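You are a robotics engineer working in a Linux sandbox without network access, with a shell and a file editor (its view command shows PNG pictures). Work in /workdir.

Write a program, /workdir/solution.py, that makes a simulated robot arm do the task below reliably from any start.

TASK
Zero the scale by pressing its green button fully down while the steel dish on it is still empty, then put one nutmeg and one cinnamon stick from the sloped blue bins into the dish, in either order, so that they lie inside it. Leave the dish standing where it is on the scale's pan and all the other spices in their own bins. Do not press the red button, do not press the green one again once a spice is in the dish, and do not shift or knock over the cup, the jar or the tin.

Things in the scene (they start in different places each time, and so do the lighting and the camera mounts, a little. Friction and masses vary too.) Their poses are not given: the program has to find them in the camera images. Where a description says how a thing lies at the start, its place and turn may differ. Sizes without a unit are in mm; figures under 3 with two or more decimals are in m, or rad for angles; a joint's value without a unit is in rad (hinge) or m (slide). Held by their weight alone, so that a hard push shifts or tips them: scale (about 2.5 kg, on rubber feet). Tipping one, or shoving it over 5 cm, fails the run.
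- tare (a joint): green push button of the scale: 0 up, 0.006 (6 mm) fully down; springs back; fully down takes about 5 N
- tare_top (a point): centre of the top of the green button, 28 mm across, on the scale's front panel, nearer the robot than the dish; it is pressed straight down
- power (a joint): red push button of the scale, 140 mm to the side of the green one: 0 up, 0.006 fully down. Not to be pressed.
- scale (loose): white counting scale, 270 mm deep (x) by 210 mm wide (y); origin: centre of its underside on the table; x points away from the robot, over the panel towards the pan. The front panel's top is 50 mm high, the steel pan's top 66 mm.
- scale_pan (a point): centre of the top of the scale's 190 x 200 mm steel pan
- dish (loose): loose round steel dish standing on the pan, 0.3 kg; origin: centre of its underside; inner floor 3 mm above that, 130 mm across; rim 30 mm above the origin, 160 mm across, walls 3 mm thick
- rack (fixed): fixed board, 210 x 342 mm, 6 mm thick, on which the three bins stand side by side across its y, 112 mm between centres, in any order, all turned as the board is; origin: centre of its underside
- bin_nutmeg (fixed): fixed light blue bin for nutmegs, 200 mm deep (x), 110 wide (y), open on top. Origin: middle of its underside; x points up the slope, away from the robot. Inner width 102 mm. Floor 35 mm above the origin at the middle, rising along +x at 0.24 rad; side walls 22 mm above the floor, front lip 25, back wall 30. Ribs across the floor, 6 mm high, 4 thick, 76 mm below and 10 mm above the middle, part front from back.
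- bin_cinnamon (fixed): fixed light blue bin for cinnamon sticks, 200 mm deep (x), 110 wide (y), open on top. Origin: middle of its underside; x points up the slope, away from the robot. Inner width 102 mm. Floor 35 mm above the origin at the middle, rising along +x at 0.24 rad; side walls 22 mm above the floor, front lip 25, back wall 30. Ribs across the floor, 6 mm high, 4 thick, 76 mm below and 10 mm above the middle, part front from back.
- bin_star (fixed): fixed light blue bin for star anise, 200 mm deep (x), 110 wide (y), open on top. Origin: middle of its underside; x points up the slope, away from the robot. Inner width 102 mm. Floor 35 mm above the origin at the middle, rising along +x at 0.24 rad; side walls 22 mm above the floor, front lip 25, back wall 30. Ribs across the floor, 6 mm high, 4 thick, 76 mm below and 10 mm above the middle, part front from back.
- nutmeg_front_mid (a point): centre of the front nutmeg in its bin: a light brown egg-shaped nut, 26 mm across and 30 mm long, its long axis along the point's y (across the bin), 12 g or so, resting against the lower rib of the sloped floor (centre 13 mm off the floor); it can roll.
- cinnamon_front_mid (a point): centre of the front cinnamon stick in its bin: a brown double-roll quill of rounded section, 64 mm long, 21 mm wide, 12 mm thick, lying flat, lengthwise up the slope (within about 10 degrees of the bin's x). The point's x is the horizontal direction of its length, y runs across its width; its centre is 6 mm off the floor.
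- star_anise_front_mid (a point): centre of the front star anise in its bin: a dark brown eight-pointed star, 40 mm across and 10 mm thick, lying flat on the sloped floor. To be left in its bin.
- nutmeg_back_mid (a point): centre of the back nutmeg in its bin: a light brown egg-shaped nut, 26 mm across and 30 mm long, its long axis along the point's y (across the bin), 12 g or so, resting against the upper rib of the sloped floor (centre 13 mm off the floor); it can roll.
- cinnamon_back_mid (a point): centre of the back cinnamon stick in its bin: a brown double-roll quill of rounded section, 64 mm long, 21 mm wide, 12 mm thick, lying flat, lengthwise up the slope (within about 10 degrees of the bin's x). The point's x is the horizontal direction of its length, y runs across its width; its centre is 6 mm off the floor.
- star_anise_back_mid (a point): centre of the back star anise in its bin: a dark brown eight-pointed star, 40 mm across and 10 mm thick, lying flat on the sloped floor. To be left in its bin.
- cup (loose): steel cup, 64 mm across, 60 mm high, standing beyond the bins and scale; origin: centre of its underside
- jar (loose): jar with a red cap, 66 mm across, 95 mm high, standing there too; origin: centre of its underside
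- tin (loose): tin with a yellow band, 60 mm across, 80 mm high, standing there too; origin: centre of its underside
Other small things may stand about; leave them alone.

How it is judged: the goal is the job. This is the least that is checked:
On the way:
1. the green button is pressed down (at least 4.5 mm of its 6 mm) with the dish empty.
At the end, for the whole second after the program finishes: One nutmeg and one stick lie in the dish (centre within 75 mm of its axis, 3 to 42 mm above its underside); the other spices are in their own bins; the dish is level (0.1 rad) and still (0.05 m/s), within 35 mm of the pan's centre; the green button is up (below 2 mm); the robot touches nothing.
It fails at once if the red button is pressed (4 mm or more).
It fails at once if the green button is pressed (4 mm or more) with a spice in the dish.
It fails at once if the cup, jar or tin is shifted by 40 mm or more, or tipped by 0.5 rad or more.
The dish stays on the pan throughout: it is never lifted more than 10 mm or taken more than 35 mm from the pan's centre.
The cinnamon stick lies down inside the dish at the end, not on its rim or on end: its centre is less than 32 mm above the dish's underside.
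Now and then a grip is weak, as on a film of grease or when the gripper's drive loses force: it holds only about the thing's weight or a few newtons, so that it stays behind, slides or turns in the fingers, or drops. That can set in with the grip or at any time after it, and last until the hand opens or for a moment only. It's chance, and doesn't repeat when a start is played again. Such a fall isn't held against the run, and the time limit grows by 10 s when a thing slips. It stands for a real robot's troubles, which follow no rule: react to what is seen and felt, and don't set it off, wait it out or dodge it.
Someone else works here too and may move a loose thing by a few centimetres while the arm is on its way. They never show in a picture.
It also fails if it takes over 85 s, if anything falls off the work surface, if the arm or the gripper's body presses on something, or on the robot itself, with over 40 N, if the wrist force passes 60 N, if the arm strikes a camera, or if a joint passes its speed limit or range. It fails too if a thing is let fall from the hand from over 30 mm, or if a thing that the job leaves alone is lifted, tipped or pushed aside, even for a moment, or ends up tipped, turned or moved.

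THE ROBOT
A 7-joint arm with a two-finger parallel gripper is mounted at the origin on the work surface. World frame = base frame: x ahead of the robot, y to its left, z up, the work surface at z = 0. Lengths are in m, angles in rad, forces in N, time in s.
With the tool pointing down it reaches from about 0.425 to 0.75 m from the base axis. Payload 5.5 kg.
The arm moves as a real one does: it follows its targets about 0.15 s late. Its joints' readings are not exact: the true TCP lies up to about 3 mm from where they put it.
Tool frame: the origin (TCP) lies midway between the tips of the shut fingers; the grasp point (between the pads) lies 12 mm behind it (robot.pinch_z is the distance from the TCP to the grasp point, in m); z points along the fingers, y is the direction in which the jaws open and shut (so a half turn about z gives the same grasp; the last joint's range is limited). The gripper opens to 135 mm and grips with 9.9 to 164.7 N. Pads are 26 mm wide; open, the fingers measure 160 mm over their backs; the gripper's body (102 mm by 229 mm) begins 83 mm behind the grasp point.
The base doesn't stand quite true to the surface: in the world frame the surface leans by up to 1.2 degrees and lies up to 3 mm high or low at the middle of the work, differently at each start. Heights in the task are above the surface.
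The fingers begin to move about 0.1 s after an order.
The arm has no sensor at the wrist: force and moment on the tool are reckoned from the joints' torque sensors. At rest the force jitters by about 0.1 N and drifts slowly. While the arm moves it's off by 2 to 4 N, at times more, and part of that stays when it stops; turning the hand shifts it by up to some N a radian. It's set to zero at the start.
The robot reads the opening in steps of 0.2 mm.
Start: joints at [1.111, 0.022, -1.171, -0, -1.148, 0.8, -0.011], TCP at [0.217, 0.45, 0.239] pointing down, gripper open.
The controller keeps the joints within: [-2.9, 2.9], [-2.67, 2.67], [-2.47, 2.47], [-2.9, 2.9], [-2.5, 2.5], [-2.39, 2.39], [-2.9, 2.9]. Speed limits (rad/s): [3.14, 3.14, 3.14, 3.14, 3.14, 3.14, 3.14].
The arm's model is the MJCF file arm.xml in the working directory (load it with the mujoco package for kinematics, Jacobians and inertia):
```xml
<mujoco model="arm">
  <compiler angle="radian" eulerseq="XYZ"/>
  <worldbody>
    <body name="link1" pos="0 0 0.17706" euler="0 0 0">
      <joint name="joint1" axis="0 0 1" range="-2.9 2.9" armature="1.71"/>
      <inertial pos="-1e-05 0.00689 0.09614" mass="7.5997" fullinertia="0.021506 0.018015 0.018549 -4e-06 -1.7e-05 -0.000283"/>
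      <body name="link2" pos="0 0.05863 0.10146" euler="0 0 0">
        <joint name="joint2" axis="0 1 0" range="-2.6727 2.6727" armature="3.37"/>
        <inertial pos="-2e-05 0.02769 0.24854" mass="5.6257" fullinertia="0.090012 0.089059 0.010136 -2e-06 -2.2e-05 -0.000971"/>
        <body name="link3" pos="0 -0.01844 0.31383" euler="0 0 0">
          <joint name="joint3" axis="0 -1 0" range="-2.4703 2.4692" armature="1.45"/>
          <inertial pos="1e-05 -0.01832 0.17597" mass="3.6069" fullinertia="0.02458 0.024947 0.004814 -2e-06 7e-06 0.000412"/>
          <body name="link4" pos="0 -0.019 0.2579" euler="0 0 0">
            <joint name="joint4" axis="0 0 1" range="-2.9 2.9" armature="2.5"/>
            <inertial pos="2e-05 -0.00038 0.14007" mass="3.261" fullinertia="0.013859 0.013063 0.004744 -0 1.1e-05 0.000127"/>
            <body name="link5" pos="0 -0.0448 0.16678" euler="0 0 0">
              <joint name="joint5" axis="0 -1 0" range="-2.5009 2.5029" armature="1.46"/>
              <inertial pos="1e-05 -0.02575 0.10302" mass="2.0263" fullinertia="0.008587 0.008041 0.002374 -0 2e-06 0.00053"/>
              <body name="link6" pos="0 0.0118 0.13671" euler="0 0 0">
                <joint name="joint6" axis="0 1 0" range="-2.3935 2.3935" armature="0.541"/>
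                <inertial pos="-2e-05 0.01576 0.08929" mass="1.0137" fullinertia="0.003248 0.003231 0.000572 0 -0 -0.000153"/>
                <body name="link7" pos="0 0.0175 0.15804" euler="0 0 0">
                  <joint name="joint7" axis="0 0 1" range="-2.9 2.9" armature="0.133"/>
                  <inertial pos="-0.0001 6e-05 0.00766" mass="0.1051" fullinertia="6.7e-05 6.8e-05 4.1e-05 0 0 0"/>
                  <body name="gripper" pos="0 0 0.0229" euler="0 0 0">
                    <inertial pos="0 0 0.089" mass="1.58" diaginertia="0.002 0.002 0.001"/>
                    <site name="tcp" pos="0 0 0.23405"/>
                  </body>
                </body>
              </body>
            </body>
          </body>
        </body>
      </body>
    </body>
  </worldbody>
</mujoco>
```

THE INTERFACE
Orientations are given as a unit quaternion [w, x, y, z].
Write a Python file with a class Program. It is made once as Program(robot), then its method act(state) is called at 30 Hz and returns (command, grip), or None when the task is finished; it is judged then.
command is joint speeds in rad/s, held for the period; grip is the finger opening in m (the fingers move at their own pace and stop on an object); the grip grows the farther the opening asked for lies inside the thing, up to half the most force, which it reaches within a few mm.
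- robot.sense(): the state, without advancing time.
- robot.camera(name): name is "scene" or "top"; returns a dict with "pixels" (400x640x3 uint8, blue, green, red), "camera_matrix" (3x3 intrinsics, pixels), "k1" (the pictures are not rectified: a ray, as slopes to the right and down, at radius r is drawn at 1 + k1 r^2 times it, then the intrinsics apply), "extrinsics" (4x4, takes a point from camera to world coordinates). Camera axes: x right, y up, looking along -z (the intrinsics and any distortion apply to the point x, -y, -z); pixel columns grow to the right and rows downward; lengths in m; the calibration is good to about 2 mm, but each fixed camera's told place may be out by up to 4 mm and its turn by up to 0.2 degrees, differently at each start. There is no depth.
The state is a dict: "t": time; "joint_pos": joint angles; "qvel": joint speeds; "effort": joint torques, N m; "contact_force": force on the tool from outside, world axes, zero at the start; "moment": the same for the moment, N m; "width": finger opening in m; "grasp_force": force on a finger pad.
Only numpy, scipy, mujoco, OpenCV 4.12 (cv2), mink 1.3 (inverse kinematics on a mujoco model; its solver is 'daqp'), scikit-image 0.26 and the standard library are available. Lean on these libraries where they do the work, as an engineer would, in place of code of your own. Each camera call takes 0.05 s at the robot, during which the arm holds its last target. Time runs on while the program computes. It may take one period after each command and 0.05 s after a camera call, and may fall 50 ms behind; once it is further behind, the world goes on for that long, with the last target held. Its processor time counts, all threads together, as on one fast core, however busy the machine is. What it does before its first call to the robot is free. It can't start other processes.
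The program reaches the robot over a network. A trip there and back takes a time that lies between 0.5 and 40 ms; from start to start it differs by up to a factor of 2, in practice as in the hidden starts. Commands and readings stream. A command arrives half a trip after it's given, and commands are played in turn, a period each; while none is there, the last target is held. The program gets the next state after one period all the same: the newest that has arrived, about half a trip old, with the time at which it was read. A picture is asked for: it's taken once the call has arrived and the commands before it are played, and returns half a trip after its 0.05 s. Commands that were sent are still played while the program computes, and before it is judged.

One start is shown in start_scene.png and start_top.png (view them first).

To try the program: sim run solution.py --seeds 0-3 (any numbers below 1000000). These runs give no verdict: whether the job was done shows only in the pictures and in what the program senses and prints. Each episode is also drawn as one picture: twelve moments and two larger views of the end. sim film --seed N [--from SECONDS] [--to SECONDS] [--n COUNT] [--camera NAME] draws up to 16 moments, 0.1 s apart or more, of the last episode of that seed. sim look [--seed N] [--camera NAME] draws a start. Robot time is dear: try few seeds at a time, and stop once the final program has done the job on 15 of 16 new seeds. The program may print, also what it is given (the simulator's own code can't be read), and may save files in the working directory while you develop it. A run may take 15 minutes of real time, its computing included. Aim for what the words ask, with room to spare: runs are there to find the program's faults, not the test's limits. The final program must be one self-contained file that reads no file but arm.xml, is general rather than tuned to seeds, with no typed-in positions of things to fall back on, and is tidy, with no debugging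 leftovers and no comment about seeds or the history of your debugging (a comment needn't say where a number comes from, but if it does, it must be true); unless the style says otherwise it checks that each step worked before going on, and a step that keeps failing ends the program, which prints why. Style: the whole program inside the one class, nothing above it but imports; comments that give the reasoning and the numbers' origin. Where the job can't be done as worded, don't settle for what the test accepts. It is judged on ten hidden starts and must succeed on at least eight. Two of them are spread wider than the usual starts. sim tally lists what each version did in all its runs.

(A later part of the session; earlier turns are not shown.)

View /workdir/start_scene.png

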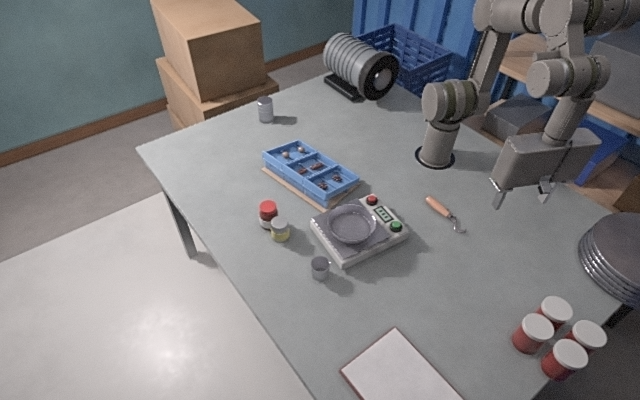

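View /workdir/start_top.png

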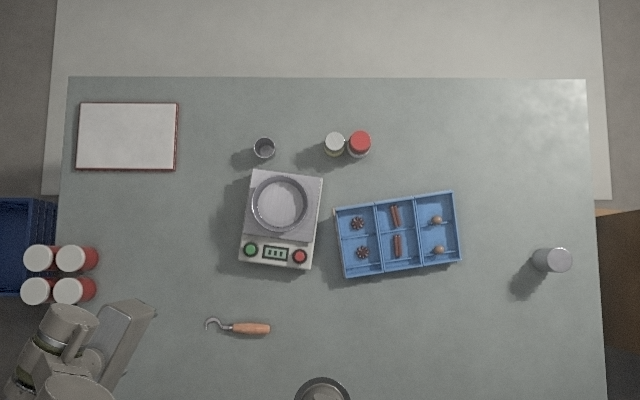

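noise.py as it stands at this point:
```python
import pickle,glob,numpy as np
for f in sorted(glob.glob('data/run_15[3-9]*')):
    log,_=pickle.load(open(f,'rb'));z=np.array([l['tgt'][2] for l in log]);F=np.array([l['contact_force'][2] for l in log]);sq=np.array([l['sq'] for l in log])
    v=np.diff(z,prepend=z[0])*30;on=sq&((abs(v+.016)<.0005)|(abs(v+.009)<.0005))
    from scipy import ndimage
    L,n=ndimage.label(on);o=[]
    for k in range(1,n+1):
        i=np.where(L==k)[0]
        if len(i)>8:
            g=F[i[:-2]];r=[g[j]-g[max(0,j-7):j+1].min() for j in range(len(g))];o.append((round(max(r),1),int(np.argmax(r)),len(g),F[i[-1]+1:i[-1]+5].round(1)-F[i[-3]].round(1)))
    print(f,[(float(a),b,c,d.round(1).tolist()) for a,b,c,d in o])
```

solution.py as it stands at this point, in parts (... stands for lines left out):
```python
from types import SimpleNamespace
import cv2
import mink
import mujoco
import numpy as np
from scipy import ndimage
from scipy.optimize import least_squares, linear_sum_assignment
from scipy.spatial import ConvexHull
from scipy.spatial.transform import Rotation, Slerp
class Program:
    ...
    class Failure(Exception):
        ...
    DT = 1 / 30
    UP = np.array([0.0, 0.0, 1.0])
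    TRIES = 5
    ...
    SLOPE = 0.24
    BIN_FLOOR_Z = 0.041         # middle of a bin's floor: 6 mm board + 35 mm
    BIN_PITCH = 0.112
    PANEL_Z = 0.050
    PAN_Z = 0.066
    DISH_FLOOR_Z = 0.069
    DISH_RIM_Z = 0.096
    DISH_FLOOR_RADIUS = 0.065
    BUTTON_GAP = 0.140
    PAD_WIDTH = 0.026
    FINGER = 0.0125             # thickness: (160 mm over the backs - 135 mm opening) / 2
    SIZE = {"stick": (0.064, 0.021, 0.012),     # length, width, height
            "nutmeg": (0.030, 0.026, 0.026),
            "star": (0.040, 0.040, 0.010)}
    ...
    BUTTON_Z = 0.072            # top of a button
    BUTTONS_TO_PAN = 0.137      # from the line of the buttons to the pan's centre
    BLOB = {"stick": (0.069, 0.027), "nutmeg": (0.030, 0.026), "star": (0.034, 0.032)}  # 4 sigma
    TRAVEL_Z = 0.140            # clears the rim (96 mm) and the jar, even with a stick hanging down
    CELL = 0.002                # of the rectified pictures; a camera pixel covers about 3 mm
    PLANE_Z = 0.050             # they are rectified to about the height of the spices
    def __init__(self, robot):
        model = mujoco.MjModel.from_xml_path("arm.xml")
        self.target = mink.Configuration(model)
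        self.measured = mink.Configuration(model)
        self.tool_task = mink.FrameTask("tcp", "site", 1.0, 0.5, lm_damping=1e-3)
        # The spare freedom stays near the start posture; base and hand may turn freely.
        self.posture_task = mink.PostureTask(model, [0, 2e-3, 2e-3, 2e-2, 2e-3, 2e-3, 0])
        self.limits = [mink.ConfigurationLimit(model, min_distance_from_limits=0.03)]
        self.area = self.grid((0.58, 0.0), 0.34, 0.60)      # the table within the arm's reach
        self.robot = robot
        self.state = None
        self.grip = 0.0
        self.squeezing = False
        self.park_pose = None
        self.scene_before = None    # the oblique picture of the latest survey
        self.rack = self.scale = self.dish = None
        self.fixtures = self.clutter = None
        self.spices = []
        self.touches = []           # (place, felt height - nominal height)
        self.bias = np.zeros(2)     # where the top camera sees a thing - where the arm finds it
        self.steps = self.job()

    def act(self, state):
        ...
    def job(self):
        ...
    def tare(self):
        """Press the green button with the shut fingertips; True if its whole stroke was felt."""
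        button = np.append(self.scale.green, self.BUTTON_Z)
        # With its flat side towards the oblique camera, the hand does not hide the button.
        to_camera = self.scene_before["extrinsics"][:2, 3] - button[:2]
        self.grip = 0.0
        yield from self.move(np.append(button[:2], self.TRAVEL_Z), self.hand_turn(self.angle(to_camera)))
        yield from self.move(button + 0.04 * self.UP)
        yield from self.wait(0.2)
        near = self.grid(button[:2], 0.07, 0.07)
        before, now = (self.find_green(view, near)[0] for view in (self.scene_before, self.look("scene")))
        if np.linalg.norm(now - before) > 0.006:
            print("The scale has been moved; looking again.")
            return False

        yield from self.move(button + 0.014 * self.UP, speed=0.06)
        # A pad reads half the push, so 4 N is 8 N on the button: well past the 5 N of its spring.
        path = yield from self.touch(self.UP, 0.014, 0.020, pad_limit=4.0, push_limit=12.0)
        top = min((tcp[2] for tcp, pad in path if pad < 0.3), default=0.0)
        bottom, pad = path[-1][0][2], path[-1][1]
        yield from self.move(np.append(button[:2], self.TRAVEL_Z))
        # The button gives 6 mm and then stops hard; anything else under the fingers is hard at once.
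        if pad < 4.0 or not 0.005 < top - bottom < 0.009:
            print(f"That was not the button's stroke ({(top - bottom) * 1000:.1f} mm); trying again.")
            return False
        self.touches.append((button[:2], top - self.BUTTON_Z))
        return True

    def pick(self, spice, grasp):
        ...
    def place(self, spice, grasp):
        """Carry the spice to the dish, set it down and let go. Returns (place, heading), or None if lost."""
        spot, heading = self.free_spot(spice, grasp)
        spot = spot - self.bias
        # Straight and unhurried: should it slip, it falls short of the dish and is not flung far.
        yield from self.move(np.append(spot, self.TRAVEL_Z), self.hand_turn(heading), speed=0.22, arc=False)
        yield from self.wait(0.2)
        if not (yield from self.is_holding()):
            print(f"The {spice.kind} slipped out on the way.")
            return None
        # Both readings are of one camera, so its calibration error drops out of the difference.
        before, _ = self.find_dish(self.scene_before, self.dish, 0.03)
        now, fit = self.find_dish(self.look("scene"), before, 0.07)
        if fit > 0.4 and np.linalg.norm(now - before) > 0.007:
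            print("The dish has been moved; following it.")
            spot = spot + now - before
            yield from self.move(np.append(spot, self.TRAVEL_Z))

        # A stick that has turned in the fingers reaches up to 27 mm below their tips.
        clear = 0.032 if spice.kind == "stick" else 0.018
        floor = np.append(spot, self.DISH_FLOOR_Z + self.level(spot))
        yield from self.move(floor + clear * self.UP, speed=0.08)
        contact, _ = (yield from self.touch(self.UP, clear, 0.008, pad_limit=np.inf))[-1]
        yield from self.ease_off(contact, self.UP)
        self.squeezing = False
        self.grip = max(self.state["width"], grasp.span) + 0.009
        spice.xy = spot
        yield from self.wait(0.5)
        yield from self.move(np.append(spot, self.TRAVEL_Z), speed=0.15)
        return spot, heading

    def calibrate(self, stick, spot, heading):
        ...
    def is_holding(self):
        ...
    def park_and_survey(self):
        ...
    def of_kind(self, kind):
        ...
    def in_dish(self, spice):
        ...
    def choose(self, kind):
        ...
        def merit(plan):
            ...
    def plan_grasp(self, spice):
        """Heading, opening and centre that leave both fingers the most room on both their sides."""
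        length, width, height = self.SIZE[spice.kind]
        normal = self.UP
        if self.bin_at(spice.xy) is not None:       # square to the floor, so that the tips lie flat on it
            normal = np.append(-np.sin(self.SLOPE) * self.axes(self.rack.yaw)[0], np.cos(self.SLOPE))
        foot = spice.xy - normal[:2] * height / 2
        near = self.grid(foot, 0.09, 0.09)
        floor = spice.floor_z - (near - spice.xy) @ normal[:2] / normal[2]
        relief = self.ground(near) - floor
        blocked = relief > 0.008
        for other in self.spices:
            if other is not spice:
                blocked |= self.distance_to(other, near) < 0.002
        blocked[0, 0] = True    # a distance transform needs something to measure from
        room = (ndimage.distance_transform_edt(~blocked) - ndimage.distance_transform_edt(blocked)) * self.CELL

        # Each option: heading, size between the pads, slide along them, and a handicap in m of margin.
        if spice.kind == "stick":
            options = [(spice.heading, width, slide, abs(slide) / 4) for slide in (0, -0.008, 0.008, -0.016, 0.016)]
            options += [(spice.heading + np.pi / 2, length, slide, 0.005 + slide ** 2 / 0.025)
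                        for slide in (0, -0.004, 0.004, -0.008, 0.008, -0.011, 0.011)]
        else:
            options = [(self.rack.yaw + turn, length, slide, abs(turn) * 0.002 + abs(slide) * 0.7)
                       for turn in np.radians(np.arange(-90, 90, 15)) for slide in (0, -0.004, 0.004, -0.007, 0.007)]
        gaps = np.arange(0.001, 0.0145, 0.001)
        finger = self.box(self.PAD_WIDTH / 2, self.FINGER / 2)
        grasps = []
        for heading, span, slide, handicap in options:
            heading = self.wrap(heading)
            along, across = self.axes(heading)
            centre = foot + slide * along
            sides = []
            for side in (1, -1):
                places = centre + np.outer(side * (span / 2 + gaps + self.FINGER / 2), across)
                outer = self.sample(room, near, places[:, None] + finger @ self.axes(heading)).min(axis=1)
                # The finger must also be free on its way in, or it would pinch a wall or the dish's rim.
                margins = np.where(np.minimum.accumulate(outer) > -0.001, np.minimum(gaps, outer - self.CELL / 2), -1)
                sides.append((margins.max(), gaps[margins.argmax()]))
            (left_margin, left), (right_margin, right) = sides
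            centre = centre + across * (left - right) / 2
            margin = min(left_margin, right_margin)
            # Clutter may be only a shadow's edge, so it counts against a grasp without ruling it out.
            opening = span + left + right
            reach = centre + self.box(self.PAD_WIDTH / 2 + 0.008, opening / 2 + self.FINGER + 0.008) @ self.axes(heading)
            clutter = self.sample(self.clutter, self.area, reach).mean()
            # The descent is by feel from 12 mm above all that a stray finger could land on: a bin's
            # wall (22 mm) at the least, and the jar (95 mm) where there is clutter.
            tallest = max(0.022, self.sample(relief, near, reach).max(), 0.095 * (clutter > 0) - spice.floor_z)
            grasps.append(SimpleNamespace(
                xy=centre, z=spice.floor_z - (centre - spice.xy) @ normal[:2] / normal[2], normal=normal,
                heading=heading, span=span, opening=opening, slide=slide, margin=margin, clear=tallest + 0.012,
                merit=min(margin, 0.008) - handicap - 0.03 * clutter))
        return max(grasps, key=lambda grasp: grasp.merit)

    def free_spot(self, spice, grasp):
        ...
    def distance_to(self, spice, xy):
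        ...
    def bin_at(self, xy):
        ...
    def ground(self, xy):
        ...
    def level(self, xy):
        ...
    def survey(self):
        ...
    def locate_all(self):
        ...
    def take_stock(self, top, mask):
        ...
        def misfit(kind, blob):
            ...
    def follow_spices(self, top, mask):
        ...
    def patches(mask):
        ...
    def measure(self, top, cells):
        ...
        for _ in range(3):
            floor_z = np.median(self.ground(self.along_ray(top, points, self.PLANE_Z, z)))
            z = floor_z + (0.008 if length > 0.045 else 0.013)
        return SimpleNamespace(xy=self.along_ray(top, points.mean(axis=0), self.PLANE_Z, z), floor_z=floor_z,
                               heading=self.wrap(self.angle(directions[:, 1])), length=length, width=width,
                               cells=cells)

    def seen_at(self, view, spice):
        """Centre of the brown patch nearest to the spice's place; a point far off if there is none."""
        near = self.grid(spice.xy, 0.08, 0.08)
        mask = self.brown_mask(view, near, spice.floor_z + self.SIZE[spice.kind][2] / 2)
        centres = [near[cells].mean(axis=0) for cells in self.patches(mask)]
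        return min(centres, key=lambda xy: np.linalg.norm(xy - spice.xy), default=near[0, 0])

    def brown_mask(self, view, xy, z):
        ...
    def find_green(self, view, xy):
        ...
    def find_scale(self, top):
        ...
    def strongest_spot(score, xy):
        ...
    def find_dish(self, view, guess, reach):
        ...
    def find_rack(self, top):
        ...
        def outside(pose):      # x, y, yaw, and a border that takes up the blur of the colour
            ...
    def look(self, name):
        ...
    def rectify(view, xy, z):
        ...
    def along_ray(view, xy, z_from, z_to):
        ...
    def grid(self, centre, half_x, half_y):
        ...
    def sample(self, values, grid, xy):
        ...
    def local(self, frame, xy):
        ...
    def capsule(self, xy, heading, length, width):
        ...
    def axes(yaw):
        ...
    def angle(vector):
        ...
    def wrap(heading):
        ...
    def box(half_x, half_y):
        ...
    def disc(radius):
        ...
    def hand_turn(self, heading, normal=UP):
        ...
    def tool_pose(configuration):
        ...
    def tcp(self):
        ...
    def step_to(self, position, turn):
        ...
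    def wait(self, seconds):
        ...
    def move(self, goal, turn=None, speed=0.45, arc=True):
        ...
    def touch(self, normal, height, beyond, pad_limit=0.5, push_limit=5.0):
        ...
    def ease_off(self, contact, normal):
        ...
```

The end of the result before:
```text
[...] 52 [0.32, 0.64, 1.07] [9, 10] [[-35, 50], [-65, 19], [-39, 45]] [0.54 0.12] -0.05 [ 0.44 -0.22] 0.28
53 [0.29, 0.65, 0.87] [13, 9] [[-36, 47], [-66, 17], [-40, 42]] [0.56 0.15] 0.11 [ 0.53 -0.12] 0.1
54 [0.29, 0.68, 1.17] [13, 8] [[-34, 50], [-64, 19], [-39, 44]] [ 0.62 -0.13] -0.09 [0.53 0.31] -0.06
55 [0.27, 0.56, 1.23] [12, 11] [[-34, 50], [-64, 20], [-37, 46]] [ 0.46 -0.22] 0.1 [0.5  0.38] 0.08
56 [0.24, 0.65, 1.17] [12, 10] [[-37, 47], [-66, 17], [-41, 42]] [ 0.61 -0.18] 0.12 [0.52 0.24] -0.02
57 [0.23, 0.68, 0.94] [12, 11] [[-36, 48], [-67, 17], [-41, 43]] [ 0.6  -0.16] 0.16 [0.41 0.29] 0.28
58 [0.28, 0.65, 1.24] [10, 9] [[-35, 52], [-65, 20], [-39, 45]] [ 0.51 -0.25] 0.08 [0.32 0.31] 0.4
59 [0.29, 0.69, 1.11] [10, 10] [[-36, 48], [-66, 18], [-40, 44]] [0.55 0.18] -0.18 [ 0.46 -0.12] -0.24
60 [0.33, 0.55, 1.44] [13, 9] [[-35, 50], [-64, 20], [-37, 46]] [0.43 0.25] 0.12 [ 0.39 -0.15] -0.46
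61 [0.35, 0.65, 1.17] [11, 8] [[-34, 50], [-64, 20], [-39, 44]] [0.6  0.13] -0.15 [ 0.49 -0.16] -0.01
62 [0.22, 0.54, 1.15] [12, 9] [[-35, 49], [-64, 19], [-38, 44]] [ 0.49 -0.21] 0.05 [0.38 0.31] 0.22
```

```bash
cd /workdir; python - <<'E'
s=open('solution.py').read()
def rep(a,b):
    global s
    assert s.count(a)==1,a
    s=s.replace(a,b)
rep('''        near = self.grid(button[:2], 0.07, 0.07)
        before, now = (self.find_green(view, near)[0] for view in (self.scene_before, self.look("scene")))
        if np.linalg.norm(now - before) > 0.006:
            print("The scale has been moved; looking again.")
            return False
''','''        # Only one alarm in a row is heeded, lest something in the view keep raising it.
        self.scale_doubted = not self.scale_doubted and self.button_has_moved()
        if self.scale_doubted:
            print("The scale seems to have been moved; looking again.")
            return False
''')
rep('''        self.fixtures = self.clutter = None
''','''        self.scale_doubted = False
        self.fixtures = None        # brown things that are no spices
        self.clutter = None         # things that stand on the table
''')
rep('''        # Both readings are of one camera, so its calibration error drops out of the difference.
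        before, _ = self.find_dish(self.scene_before, self.dish, 0.03)
        now, fit = self.find_dish(self.look("scene"), before, 0.07)
        if fit > 0.4 and np.linalg.norm(now - before) > 0.007:
            print("The dish has been moved; following it.")
            spot = spot + now - before
''','''        shift = self.dish_shift(self.look("scene"))
        if np.linalg.norm(shift) > 0.007:
            print("The dish has been moved; following it.")
            spot = spot + shift
''')
rep('''    def seen_at(self''','''    def button_has_moved(self):
        """Compare the oblique view with that of the survey; one camera's own error drops out."""
        view, near = self.look("scene"), self.grid(self.scale.green, 0.07, 0.07)
        before, greenness = self.find_green(self.scene_before, near)
        if greenness < 0.08:    # glare has bleached the button; the dish rides on the scale and stands in
            return np.linalg.norm(self.dish_shift(view)) > 0.007
        return np.linalg.norm(self.find_green(view, near)[0] - before) > 0.006

    def dish_shift(self, view):
        """How the dish has moved in the oblique view since the survey; nothing if it is not made out."""
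        before, _ = self.find_dish(self.scene_before, self.dish, 0.03)
        now, fit = self.find_dish(view, before, 0.07)
        return now - before if fit > 0.4 else np.zeros(2)

    def seen_at(self''')
rep('''            options += [(spice.heading + np.pi / 2, length, slide, 0.005 + slide ** 2 / 0.025)
                        for slide in''','''            # Against a wall or in a gap, it can only be taken by its ends.
            options += [(spice.heading + np.pi / 2 + turn, length, slide, 0.005 + abs(turn) * 0.015 + slide ** 2 / 0.025)
                        for turn in np.radians((0, -8, 8, -16, 16))
                        for slide in''')
rep("merit=min(margin, 0.008) - handicap - 0.03 * clutter))","merit=min(margin, 0.008) - handicap / (1 + spice.misses) - 0.03 * clutter))")
rep("and a handicap in m of margin.\n","and a handicap in m of margin.\n        # After a miss the handicaps count for less, and room for more.\n")
open('solution.py','w').write(s)
E
python replay.py data/run_16661_32382.pkl data/run_15693_32315.pkl data/run_15693_32310.pkl data/run_16542_26432.pkl | grep -e '->' -e FAIL
python - <<'E'
# dish_shift / button checks under the hovering hand, on all saved runs
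import pickle,glob,numpy as np
from solution import Program
for f in sorted(glob.glob('data/run_15[3-9]*')+glob.glob('data/run_16[4-9]*')):
    log,pics=pickle.load(open(f,'rb'));V=[(t,n,dict(v,pixels=v['pixels'].astype(np.float32))) for t,n,v in pics]
    p=Program(None);T=np.array([l['t'] for l in log]);o=[]
    p.look=lambda n:V[0][2] if n=='top' else V[1][2];p.locate_all()
    for k,(t,n,v) in enumerate(V[2:],2):
        if n=='top':p.dish=p.find_dish(v,p.dish,.03)[0]
        elif V[k-1][1]=='top':p.scene_before=v
        else:
            b,f0=p.find_dish(p.scene_before,p.dish,.03);c,f1=p.find_dish(v,b,.07);o.append('%.0f(%.1f)'%(np.linalg.norm(c-b)*1e3,f1))
    print(f[9:],'%.2f'%p.find_green(V[1][2],p.grid(p.scale.green,.07,.07))[1],*o)
E
cat solution.py; awk 'length>120{print FILENAME": "FNR": "length}' solution.py
```

```text
   0.24 [] -> stick clear 34 margin 11.9 span 21 open 47 slide 0
   0.64 [('stick', True, 197, 66, 25, 0, False)] -> stick clear 50 margin 7.2 span 64 open 82 slide -4
   0.25 [] -> stick clear 34 margin 13.0 span 21 open 48 slide 0
   0.64 [('stick', True, 3, 65, 25, 32, False)] -> stick clear 34 margin 12.0 span 21 open 47 slide 0
   0.68 [('stick', True, 403, 70, 27, 66, False)] -> stick clear 40 margin 9.7 span 64 open 92 slide 4
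   0.25 [] -> stick clear 34 margin 10.1 span 21 open 46 slide 0
   0.68 [('stick', True, 142, 62, 24, 31, False), ('star', False, 14, 39, 34, 28, False), ('star', False, 5, 35, 33, 51, False)] -> stick clear 34 margin 3.0 span 64 open 75 slide 4
   0.24 [] -> stick clear 34 margin 13.0 span 21 open 48 slide 0
   0.67 [('stick', True, 282, 72, 29, 66, False)] -> stick clear 42 margin 10.2 span 64 open 92 slide -4
   0.6 [('stick', True, 96, 72, 30, 69, True)] -> nutmeg clear 34 margin 10.0 span 30 open 52 slide 0
15330_16339.pkl 0.17 0(1.4) 0(1.4) 0(1.2) 2(1.4) 2(1.1)
15330_16340.pkl 0.21 0(1.1) 0(1.1) 2(0.9) 0(1.1) 0(1.0)
15458_19325.pkl 0.21 0(0.7) 0(0.7) 0(0.7) 0(0.7) 0(0.7) 0(0.6)
15459_19322.pkl 0.27 0(1.0) 0(0.9) 0(0.8) 0(0.9) 0(0.8)
15459_19323.pkl 0.23 0(1.4) 0(1.3) 2(0.9) 0(1.4) 0(1.2)
15459_19324.pkl 0.19 3(1.1) 0(1.1) 3(0.9) 3(1.0) 0(0.9)
15540_22803.pkl 0.25 0(1.0) 0(0.9) 0(0.6) 0(1.0) 0(0.8)
15541_22806.pkl 0.24 0(0.8) 0(0.8) 2(0.7) 0(0.8) 2(0.7)
15542_22809.pkl 0.24 0(1.3) 0(1.2) 0(1.0) 0(1.2) 0(1.0)
15562_24003.pkl 0.17 0(0.9) 0(0.9) 3(0.7) 2(0.9) 2(0.8)
15693_32310.pkl 0.19 0(1.3) 0(1.2)
15693_32311.pkl 0.21 0(1.5) 0(1.5) 2(1.4) 0(1.0) 2(1.5)
15693_32314.pkl 0.18 0(1.4) 0(1.2) 0(1.2)
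15693_32315.pkl 0.20 0(1.4) 0(1.4) 0(1.4)
15729_2262.pkl 0.09 0(1.3) 0(1.1) 16(0.3) 0(1.1) 0(1.2) 0(1.0) 0(1.3)
15752_3700.pkl 0.14 0(1.4) 0(1.2) 0(1.4) 10(1.2) 0(1.4) 0(1.4) 0(1.3)
15752_3703.pkl 0.24 0(0.8) 0(0.8) 31(0.4) 6(0.7) 0(0.8)
15785_5912.pkl 0.22 0(1.3) 2(1.1) 0(1.1) 0(0.9) 0(1.2) 0(1.0) 0(1.1)
16434_24459.pkl 0.19 0(1.3) 0(1.2) 0(1.2) 3(0.9) 0(1.2) 0(1.2) 4(1.0)
16542_26432.pkl 0.24 0(0.8) 0(0.8) 0(0.7) 4(0.7) 0(0.8)
16542_26436.pkl 0.28 0(0.9) 0(0.9) 0(0.8) 0(0.6) 0(0.8) 0(0.7) 2(0.8)
16542_26438.pkl 0.02 0(1.2) 2(1.2) 2(1.2) 0(1.2) 0(0.9) 0(1.0)
16634_30892.pkl 0.17 0(1.3) 0(1.2) 0(1.2)
16661_32382.pkl 0.25 0(0.8) 0(0.8)
from types import SimpleNamespace

import cv2
import mink
import mujoco
import numpy as np
from scipy import ndimage
from scipy.optimize import least_squares, linear_sum_assignment
from scipy.spatial import ConvexHull
from scipy.spatial.transform import Rotation, Slerp


class Program:
    """Tare the scale, then put one cinnamon stick and one nutmeg into its dish.

    With the arm parked, the top camera locates everything. The hand hides its target from that
    camera, so the oblique one checks just before each descent that the target has not been moved.
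    Heights are uncertain by up to a centimetre, so every descent ends by touch. After each transfer,
    good or bad, the arm parks and looks again, and the next step follows from what it sees.

    The steps are generators that yield one joint-speed command a period. Units are m, rad, N, s.
    """

    class Failure(Exception):
        """The job cannot go on; the message says why."""

    DT = 1 / 30
    UP = np.array([0.0, 0.0, 1.0])
    TRIES = 5

    # Sizes from the task sheet.
    SLOPE = 0.24
    BIN_FLOOR_Z = 0.041         # middle of a bin's floor: 6 mm board + 35 mm
    BIN_PITCH = 0.112
    PANEL_Z = 0.050
    PAN_Z = 0.066
    DISH_FLOOR_Z = 0.069
    DISH_RIM_Z = 0.096
    DISH_FLOOR_RADIUS = 0.065
    BUTTON_GAP = 0.140
    PAD_WIDTH = 0.026
    FINGER = 0.0125             # thickness: (160 mm over the backs - 135 mm opening) / 2
    SIZE = {"stick": (0.064, 0.021, 0.012),     # length, width, height
            "nutmeg": (0.030, 0.026, 0.026),
            "star": (0.040, 0.040, 0.010)}

    # Not on the sheet; measured by touch and in the top camera's pictures.
    BUTTON_Z = 0.072            # top of a button
    BUTTONS_TO_PAN = 0.137      # from the line of the buttons to the pan's centre
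    BLOB = {"stick": (0.069, 0.027), "nutmeg": (0.030, 0.026), "star": (0.034, 0.032)}  # 4 sigma

    TRAVEL_Z = 0.140            # clears the rim (96 mm) and the jar, even with a stick hanging down
    CELL = 0.002                # of the rectified pictures; a camera pixel covers about 3 mm
    PLANE_Z = 0.050             # they are rectified to about the height of the spices

    def __init__(self, robot):
        model = mujoco.MjModel.from_xml_path("arm.xml")
        self.target = mink.Configuration(model)
        self.measured = mink.Configuration(model)
        self.tool_task = mink.FrameTask("tcp", "site", 1.0, 0.5, lm_damping=1e-3)
        # The spare freedom stays near the start posture; base and hand may turn freely.
        self.posture_task = mink.PostureTask(model, [0, 2e-3, 2e-3, 2e-2, 2e-3, 2e-3, 0])
        self.limits = [mink.ConfigurationLimit(model, min_distance_from_limits=0.03)]
        self.area = self.grid((0.58, 0.0), 0.34, 0.60)      # the table within the arm's reach
        self.robot = robot
        self.state = None
        self.grip = 0.0
        self.squeezing = False
        self.park_pose = None
        self.scene_before = None    # the oblique picture of the latest survey
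        self.rack = self.scale = self.dish = None
        self.scale_doubted = False
        self.fixtures = None        # brown things that are no spices
        self.clutter = None         # things that stand on the table
        self.spices = []
        self.touches = []           # (place, felt height - nominal height)
        self.bias = np.zeros(2)     # where the top camera sees a thing - where the arm finds it
        self.steps = self.job()

    def act(self, state):
        self.state = state
        try:
            command = next(self.steps)
        except StopIteration:
            return None
        except self.Failure as reason:
            print(f"Stopped at {state['t']:.1f} s: {reason}")
            return None
        if self.squeezing:
            # Shut at 30 mm/s until the pads bear, then ask for 0.7 mm inside the thing: about 30 N.
            if state["grasp_force"] < 5:
                self.grip = max(self.grip - 0.001, 0.0)
            else:
                self.grip = max(state["width"] - 0.0007, 0.0)
        return command, self.grip

    # ---------------------------------------------------------------- the job

    def job(self):
        self.target.update(self.state["joint_pos"])
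        self.posture_task.set_target(self.target.q)
        self.park_pose = self.tool_pose(self.target)
        yield from self.survey()
        for _ in range(self.TRIES):
            if (yield from self.tare()):
                break
            yield from self.park_and_survey()
        else:
            raise self.Failure("the green button could not be pressed fully down")

        # The stick goes first: it needs more room, and it stays where it is put.
        tries = {"stick": 0, "nutmeg": 0}
        while missing := [kind for kind in tries if not any(map(self.in_dish, self.of_kind(kind)))]:
            kind = missing[0]
            tries[kind] += 1
            if tries[kind] > self.TRIES:
                raise self.Failure(f"no {kind} lies in the dish after {self.TRIES} tries")
            spice, grasp = self.choose(kind)
            put_down = None
            if (yield from self.pick(spice, grasp)):
                put_down = yield from self.place(spice, grasp)
            yield from self.park_and_survey()
            if put_down and kind == "stick":
                self.calibrate(spice, *put_down)

        strays = [spice.kind for spice in self.spices if self.bin_at(spice.xy) != spice.home]
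        if sorted(strays) != ["nutmeg", "stick"]:
            raise self.Failure(f"the dish is filled, but these are out of their bins: {strays}")
        print(f"Done at {self.state['t']:.1f} s: scale zeroed, stick and nutmeg seen in the dish.")

    def tare(self):
        """Press the green button with the shut fingertips; True if its whole stroke was felt."""
        button = np.append(self.scale.green, self.BUTTON_Z)
        # With its flat side towards the oblique camera, the hand does not hide the button.
        to_camera = self.scene_before["extrinsics"][:2, 3] - button[:2]
        self.grip = 0.0
        yield from self.move(np.append(button[:2], self.TRAVEL_Z), self.hand_turn(self.angle(to_camera)))
        yield from self.move(button + 0.04 * self.UP)
        yield from self.wait(0.2)
        # Only one alarm in a row is heeded, lest something in the view keep raising it.
        self.scale_doubted = not self.scale_doubted and self.button_has_moved()
        if self.scale_doubted:
            print("The scale seems to have been moved; looking again.")
            return False

        yield from self.move(button + 0.014 * self.UP, speed=0.06)
        # A pad reads half the push, so 4 N is 8 N on the button: well past the 5 N of its spring.
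        path = yield from self.touch(self.UP, 0.014, 0.020, pad_limit=4.0, push_limit=12.0)
        top = min((tcp[2] for tcp, pad in path if pad < 0.3), default=0.0)
        bottom, pad = path[-1][0][2], path[-1][1]
        yield from self.move(np.append(button[:2], self.TRAVEL_Z))
        # The button gives 6 mm and then stops hard; anything else under the fingers is hard at once.
        if pad < 4.0 or not 0.005 < top - bottom < 0.009:
            print(f"That was not the button's stroke ({(top - bottom) * 1000:.1f} mm); trying again.")
            return False
        self.touches.append((button[:2], top - self.BUTTON_Z))
        return True

    def pick(self, spice, grasp):
        """Grip the spice and lift it to travel height; True if it is then in the hand."""
        normal, turn = grasp.normal, self.hand_turn(grasp.heading, grasp.normal)
        # After a miss the top camera may be out, so aim to either side: first where the other one sees it.
        across = self.axes(grasp.heading)[1]
        side = np.sign((self.seen_at(self.scene_before, spice) - spice.xy) @ across)
        aim = grasp.xy - self.bias + side * (0, 0.007, -0.007, 0.012, -0.012)[spice.misses] * across
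        floor = np.append(aim, grasp.z + self.level(aim))
        above = floor + normal * max(self.TRAVEL_Z - floor[2], 0.07) / normal[2]
        self.grip = grasp.opening
        yield from self.move(above, turn)
        yield from self.move(floor + max(0.07, grasp.clear) * normal)
        yield from self.wait(0.2)
        # Only one alarm in a row is heeded, for the hand itself may be hiding the spice.
        shift = self.seen_at(self.look("scene"), spice) - self.seen_at(self.scene_before, spice)
        spice.doubted = not spice.doubted and np.linalg.norm(shift) > 0.006
        if spice.doubted:
            print(f"The {spice.kind} is no longer seen in its place; looking again.")
            return False

        yield from self.move(floor + grasp.clear * normal, speed=0.08)
        contact, _ = (yield from self.touch(normal, grasp.clear, 0.015))[-1]
        height = (contact - floor) @ normal
        # Too high means on a wall (22 mm) or on the stick (12 mm); beside the nutmeg a rib (6 mm) is
        # in order. The limit grows with each miss, in case the floor itself lies high.
        if height > (0.009 if spice.kind == "stick" else 0.015) + 0.001 * spice.misses:
            print(f"A finger landed {height * 1000:.0f} mm too high beside the {spice.kind}.")
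            spice.misses += 1
            return False
        yield from self.ease_off(contact, normal)

        spice.handled = self.squeezing = True
        yield from self.wait((grasp.opening - grasp.span) / 0.03 + 0.3)
        if not (yield from self.is_holding()):
            print(f"The fingers shut without the {spice.kind}.")
            spice.misses += 1
            return False
        if self.state["grasp_force"] < 5 or self.state["width"] > grasp.span + 0.006:
            print(f"The grip on the {spice.kind} is weak or askew; letting go to take it afresh.")
            self.squeezing, self.grip = False, grasp.opening
            yield from self.wait(0.4)
            return False
        yield from self.move(above, speed=0.12)
        if not (yield from self.is_holding()):
            print(f"The {spice.kind} slipped out as it was lifted.")
            return False
        if spice.kind == "stick" and grasp.span < self.SIZE["stick"][0]:     # that touch was on no rib
            self.touches.append((aim, contact[2] - grasp.z))
        return True

    def place(self, spice, grasp):
        """Carry the spice to the dish, set it down and let go. Returns (place, heading), or None if lost."""
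        spot, heading = self.free_spot(spice, grasp)
        spot = spot - self.bias
        # Straight and unhurried: should it slip, it falls short of the dish and is not flung far.
        yield from self.move(np.append(spot, self.TRAVEL_Z), self.hand_turn(heading), speed=0.22, arc=False)
        yield from self.wait(0.2)
        if not (yield from self.is_holding()):
            print(f"The {spice.kind} slipped out on the way.")
            return None
        shift = self.dish_shift(self.look("scene"))
        if np.linalg.norm(shift) > 0.007:
            print("The dish has been moved; following it.")
            spot = spot + shift
            yield from self.move(np.append(spot, self.TRAVEL_Z))

        # A stick that has turned in the fingers reaches up to 27 mm below their tips.
        clear = 0.032 if spice.kind == "stick" else 0.018
        floor = np.append(spot, self.DISH_FLOOR_Z + self.level(spot))
        yield from self.move(floor + clear * self.UP, speed=0.08)
        contact, _ = (yield from self.touch(self.UP, clear, 0.008, pad_limit=np.inf))[-1]
        yield from self.ease_off(contact, self.UP)
        self.squeezing = False
        self.grip = max(self.state["width"], grasp.span) + 0.009
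        spice.xy = spot
        yield from self.wait(0.5)
        yield from self.move(np.append(spot, self.TRAVEL_Z), speed=0.15)
        return spot, heading

    def calibrate(self, stick, spot, heading):
        """The jaws centred the stick, so where it is seen tells the camera's error across them.

        That is the direction in which the nutmeg's bin leaves the fingers only about 8 mm. A stick
        that has turned, or is further off than the camera can be, has moved and tells nothing.
        """
        across = self.axes(heading)[1]
        error = (stick.xy - spot) @ across
        if self.in_dish(stick) and abs(self.wrap(stick.heading - heading)) < 0.08 and abs(error) < 0.011:
            self.bias = error * across

    def is_holding(self):
        """Whether the fingers have stopped on something. Empty ones run shut, which tells them from a weak grip."""
        widths = []
        while self.state["width"] >= 0.004 and self.state["grasp_force"] < 5:
            widths.append(self.state["width"])
< truncated lines 288-522 >
...op, cells):
        """Place, heading and size of the spice that covers these cells of the rectified picture."""
        points = self.area[cells]
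        spread, directions = np.linalg.eigh(np.cov(points.T))
        width, length = 4 * np.sqrt(abs(spread))
        # It is where its rays meet what it rests on, plus the height at which its outline is seen.
        z = self.PLANE_Z
        for _ in range(3):
            floor_z = np.median(self.ground(self.along_ray(top, points, self.PLANE_Z, z)))
            z = floor_z + (0.008 if length > 0.045 else 0.013)
        return SimpleNamespace(xy=self.along_ray(top, points.mean(axis=0), self.PLANE_Z, z), floor_z=floor_z,
                               heading=self.wrap(self.angle(directions[:, 1])), length=length, width=width,
                               cells=cells)

    def button_has_moved(self):
        """Compare the oblique view with that of the survey; one camera's own error drops out."""
        view, near = self.look("scene"), self.grid(self.scale.green, 0.07, 0.07)
        before, greenness = self.find_green(self.scene_before, near)
        if greenness < 0.08:    # glare has bleached the button; the dish rides on the scale and stands in
            return np.linalg.norm(self.dish_shift(view)) > 0.007
        return np.linalg.norm(self.find_green(view, near)[0] - before) > 0.006

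    def dish_shift(self, view):
        """How the dish has moved in the oblique view since the survey; nothing if it is not made out."""
        before, _ = self.find_dish(self.scene_before, self.dish, 0.03)
        now, fit = self.find_dish(view, before, 0.07)
        return now - before if fit > 0.4 else np.zeros(2)

    def seen_at(self, view, spice):
        """Centre of the brown patch nearest to the spice's place; a point far off if there is none."""
        near = self.grid(spice.xy, 0.08, 0.08)
        mask = self.brown_mask(view, near, spice.floor_z + self.SIZE[spice.kind][2] / 2)
        centres = [near[cells].mean(axis=0) for cells in self.patches(mask)]
        return min(centres, key=lambda xy: np.linalg.norm(xy - spice.xy), default=near[0, 0])

    def brown_mask(self, view, xy, z):
        """Patches under 60 mm wide that are redder than their ground, be it blue or grey."""
        blue, green, red = cv2.split(self.rectify(view, xy, z))
        brown = cv2.GaussianBlur(red - (green + blue) / 2, (0, 0), 1)
        ground = cv2.morphologyEx(brown, cv2.MORPH_OPEN, np.ones((31, 31)))
        # Spices read about 0.2, and an outline lies halfway between that and the ground.
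        mask = cv2.morphologyEx((brown > (ground + 0.2) / 2).astype(np.uint8), cv2.MORPH_OPEN, self.disc(2))
        return mask > 0

    def find_green(self, view, xy):
        blue, green, red = cv2.split(self.rectify(view, xy, self.BUTTON_Z))
        return self.strongest_spot(green - np.maximum(red, blue), xy)

    def find_scale(self, top):
        """The two buttons give the scale's pose; seen from the robot, the red one is on the right."""
        button, greenness = self.find_green(top, self.area)
        near = self.grid(button, 0.17, 0.17)
        blue, green, red = cv2.split(self.rectify(top, near, self.BUTTON_Z))
        away = near - button
        ring = (abs(np.linalg.norm(away, axis=-1) - self.BUTTON_GAP) < 0.025) & (away[..., 1] < -0.07)
        power, redness = self.strongest_spot((red - np.maximum(green, blue)) * ring, near)
        # The buttons read about 0.3 and 0.6.
        if greenness < 0.12 or redness < 0.25 or abs(np.linalg.norm(power - button) - self.BUTTON_GAP) > 0.01:
            raise self.Failure("the scale's two buttons are not seen")
        yaw = self.angle(button - power) - np.pi / 2
        return SimpleNamespace(xy=(button + power) / 2 + self.BUTTONS_TO_PAN * self.axes(yaw)[0], yaw=yaw,
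                               green=button, red=power)

    @staticmethod
    def strongest_spot(score, xy):
        """Centre and strength of the button-sized spot with the highest score."""
        smooth = cv2.GaussianBlur(score, (0, 0), 2)
        peak = np.unravel_index(smooth.argmax(), smooth.shape)
        weight = np.maximum(smooth - smooth[peak] / 2, 0) * (np.linalg.norm(xy - xy[peak], axis=-1) < 0.024)
        return np.tensordot(weight, xy, 2) / (weight.sum() + 1e-9), smooth[peak]

    def find_dish(self, view, guess, reach):
        """Centre of the dish and the fit (0 to 2), from the circles of its rim and its floor.

        Steel on steel may be lighter or darker, so only the direction of an edge counts: squaring
        the gradient as a complex number drops its sign.
        """
        half = 0.086
        near = self.grid(guess, reach + half, reach + half)
        outward = self.grid((0, 0), half, half) @ (1, 1j) + 1e-6
        fit = 0
        for z, radius, blur in ((self.DISH_RIM_Z, 0.0785, 0.003), (self.DISH_FLOOR_Z, self.DISH_FLOOR_RADIUS, 0.002)):
            grey = cv2.GaussianBlur(self.rectify(view, near, z).mean(axis=-1), (0, 0), 0.8)
            edge = cv2.Sobel(grey, -1, 0, 1) + 1j * cv2.Sobel(grey, -1, 1, 0)
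            edge = edge ** 2 / (abs(edge) ** 2 + 0.1)       # glints count no more than plain edges
            circle = np.exp(-0.5 * ((abs(outward) - radius) / blur) ** 2) * (outward / abs(outward)) ** 2
            circle /= abs(circle).sum()
            for part in (np.real, np.imag):
                fit = fit + cv2.matchTemplate(np.float32(part(edge)), np.float32(part(circle)), cv2.TM_CCORR)
        best = np.unravel_index(fit.argmax(), fit.shape)
        return near[best] + half, fit[best]

    def find_rack(self, top):
        """Fit the outline of the three bins, as the camera would see it, to the largest blue patch."""
        blue, _, red = cv2.split(self.rectify(top, self.area, self.PLANE_Z))
        mask = (cv2.GaussianBlur(blue - red, (0, 0), 1) > 0.22).astype(np.uint8)    # the bins read about 0.5
        patches = cv2.findContours(mask, cv2.RETR_EXTERNAL, cv2.CHAIN_APPROX_NONE)[0]
        if not patches:
            raise self.Failure("the blue bins are not seen")
        outline = max(patches, key=cv2.contourArea)[:, 0]
        edge = self.area[outline[:, 1], outline[:, 0]]
        centre, sides, degrees = cv2.minAreaRect(np.float32(edge))
        yaw = self.wrap(np.radians(degrees + 90 * (sides[0] > sides[1])))
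        # Ends of the floor, and tops of the lip and back wall, which stand square to the floor.
        profile = np.array([(-0.1, 0), (-0.1, 0.025), (0.1, 0), (0.1, 0.03)]) @ self.axes(self.SLOPE)
        corners = np.array([(u, v, self.BIN_FLOOR_Z + z) for u, z in profile for v in (-0.167, 0.167)])

        def outside(pose):      # x, y, yaw, and a border that takes up the blur of the colour
            seen = self.along_ray(top, pose[:2] + corners[:, :2] @ self.axes(pose[2]), corners[:, 2], self.PLANE_Z)
            lines = ConvexHull(seen).equations
            return (edge @ lines[:, :2].T + lines[:, 2]).max(axis=1) - pose[3]

        fit = least_squares(outside, [*centre, yaw, 0], loss="soft_l1", f_scale=0.002, max_nfev=15)
        if np.median(abs(fit.fun)) > 0.006 or abs(fit.x[3]) > 0.012:
            raise self.Failure("the blue patch does not have the outline of the bins")
        return SimpleNamespace(xy=fit.x[:2], yaw=fit.x[2])

    def look(self, name):
        """Two frames averaged against the noise, scaled so that the grey table reads (1, 1, 1)."""
        shots = [self.robot.camera(name) for _ in range(2)]
        pixels = np.mean([shot["pixels"] for shot in shots], axis=0, dtype=np.float32)
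        table = np.median(pixels[100:300:4, 160:480:4].reshape(-1, 3), axis=0)
        return dict(shots[0], pixels=pixels / table)

    @staticmethod
    def rectify(view, xy, z):
        """The picture's colours at a grid of points on the level plane at height z."""
        pose, matrix = view["extrinsics"], view["camera_matrix"]
        local = (np.dstack([xy, np.full(xy.shape[:2], z)]) - pose[:3, 3]) @ pose[:3, :3]
        slopes = local[..., :2] * (1, -1) / -local[..., 2:]
        slopes *= 1 + view["k1"] * (slopes ** 2).sum(axis=-1, keepdims=True)
        pixel = slopes * matrix.diagonal()[:2] + matrix[:2, 2]
        return cv2.remap(view["pixels"], np.float32(pixel), None, cv2.INTER_CUBIC, borderMode=cv2.BORDER_REPLICATE)

    @staticmethod
    def along_ray(view, xy, z_from, z_to):
        """Slide points along the camera's rays from one height to another."""
        eye = view["extrinsics"][:3, 3]
        return eye[:2] + (xy - eye[:2]) * np.asarray((z_to - eye[2]) / (z_from - eye[2]))[..., None]

    # ---------------------------------------------------------------- plane geometry

    def grid(self, centre, half_x, half_y):
        xs, ys = (np.arange(-half, half + 1e-6, self.CELL) for half in (half_x, half_y))
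        return np.stack(np.meshgrid(xs, ys, indexing="ij"), axis=-1) + centre

    def sample(self, values, grid, xy):
        cells = np.moveaxis((xy - grid[0, 0]) / self.CELL, -1, 0)
        return ndimage.map_coordinates(values, cells, output=float, order=1, mode="nearest")

    def local(self, frame, xy):
        return np.moveaxis((xy - frame.xy) @ self.axes(frame.yaw).T, -1, 0)

    def capsule(self, xy, heading, length, width):
        """Distance of points from the outline of a round-ended bar at the origin; negative inside."""
        local = abs(xy @ self.axes(heading).T)
        return np.hypot(np.maximum(local[..., 0] - (length - width) / 2, 0), local[..., 1]) - width / 2

    @staticmethod
    def axes(yaw):
        return np.array([[np.cos(yaw), np.sin(yaw)], [-np.sin(yaw), np.cos(yaw)]])

    @staticmethod
    def angle(vector):
        return np.arctan2(vector[1], vector[0])

    @staticmethod
    def wrap(heading):
        """A half turn gives the same grasp; this one keeps the last joint well inside its range."""
        return (heading + np.pi / 2) % np.pi - np.pi / 2

    @staticmethod
    def box(half_x, half_y):
        return np.array([(x, y) for x in np.linspace(-half_x, half_x, 5) for y in np.linspace(-half_y, half_y, 5)])

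    @staticmethod
    def disc(radius):
        return cv2.getStructuringElement(cv2.MORPH_ELLIPSE, (2 * radius + 1, 2 * radius + 1))

    # ---------------------------------------------------------------- moving

    def hand_turn(self, heading, normal=UP):
        """Tool axes with the fingers against the normal and the pads' width along the heading."""
        along = self.axes(heading)[0]
        x = -np.append(along, -(along @ normal[:2]) / normal[2])
        x /= np.linalg.norm(x)
        return np.column_stack([x, np.cross(-normal, x), -normal])

    @staticmethod
    def tool_pose(configuration):
        pose = configuration.get_transform_frame_to_world("tcp", "site")
        return pose.translation().copy(), pose.rotation().as_matrix()

    def tcp(self):
        self.measured.update(self.state["joint_pos"])
        return self.tool_pose(self.measured)[0]

    def step_to(self, position, turn):
        """The joint speeds that take the controller's target to this pose in one period."""
        before = self.target.q.copy()
        self.tool_task.set_target(mink.SE3.from_rotation_and_translation(mink.SO3.from_matrix(turn), position))
        for _ in range(2):
            speed = mink.solve_ik(self.target, [self.tool_task, self.posture_task], self.DT, "daqp", 1e-6,
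                                  limits=self.limits)
            self.target.integrate_inplace(speed, self.DT)
        speed = (self.target.q - before) / self.DT
        speed /= max(1.0, abs(speed).max() / 2.4)       # three quarters of the joints' limit
        self.target.update(before + speed * self.DT)
        return speed

    def wait(self, seconds):
        for _ in range(round(seconds / self.DT)):
            yield np.zeros(7)

    def move(self, goal, turn=None, speed=0.45, arc=True):
        """Minimum-jerk move at the given mean speed. By default it arcs round the base, to keep clear of it."""
        start, start_turn = self.tool_pose(self.target)
        turns = Rotation.from_matrix([start_turn, start_turn if turn is None else turn])
        ends = np.array([(np.hypot(p[0], p[1]), self.angle(p), p[2]) for p in (start, goal)])
        length = np.linalg.norm(goal - start)
        # This profile peaks at 5.8 length / duration^2, which is held to 2 m/s^2; turns take 1 s a radian.
        duration = max(length / speed, np.sqrt(5.8 * length / 2), (turns[0].inv() * turns[1]).magnitude(), 0.2)
        blend = Slerp([0, 1], turns)
        for phase in np.linspace(0, 1, round(duration / self.DT) + 1)[1:]:
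            share = min(phase ** 3 * (10 - 15 * phase + 6 * phase ** 2), 1.0)
            radius, bearing, z = ends[0] + share * (ends[1] - ends[0])
            position = np.append(radius * self.axes(bearing)[0], z) if arc else start + share * (goal - start)
            yield self.step_to(position, blend(share).as_matrix())
        if np.linalg.norm(self.tool_pose(self.target)[0] - goal) > 0.003:
            raise self.Failure(f"the arm cannot reach {goal.round(3)}")

    def touch(self, normal, height, beyond, pad_limit=0.5, push_limit=5.0):
        """Creep towards a surface expected `height` below, and at most `beyond` it, until it is felt.

        The pads feel a touch cleanly. The force on the tool drifts by newtons while the arm moves,
        so only its rise within a quarter second counts. Returns (TCP, pad force) along the way.
        """
        position, turn = self.tool_pose(self.target)
        yield from self.wait(0.25)
        path, pushes = [], []
        while height > -beyond:
            path.append((self.tcp(), self.state["grasp_force"]))
            pushes.append(self.state["contact_force"] @ normal)
            if self.state["grasp_force"] >= pad_limit or pushes[-1] - min(pushes[-8:]) > push_limit:
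                # Take back the lead that the target has over the arm, so that the push stops growing.
                yield self.step_to(position + normal * ((path[-1][0] - position) @ normal + 0.002), turn)
                break
            # The arm is stiff and lags: hitting a hard floor at 15 mm/s made about 30 N.
            step = (0.016 if height > 0.006 else 0.009) * self.DT
            position, height = position - step * normal, height - step
            yield self.step_to(position, turn)
        return path

    def ease_off(self, contact, normal):
        """End up 1 mm clear of what was touched, so that the fingers do not drag on it as they move.

        Friction in the joints keeps up the push until the target is some 7 mm back, so go well
        clear and come down again.
        """
        position, _ = self.tool_pose(self.target)
        contact = position + normal * ((contact - position) @ normal)
        yield from self.move(contact + 0.010 * normal)
        yield from self.wait(0.2)
        yield from self.move(contact + 0.001 * normal, speed=0.025)
        yield from self.wait(0.2)
solution.py: 319: 121
solution.py: 344: 121
```

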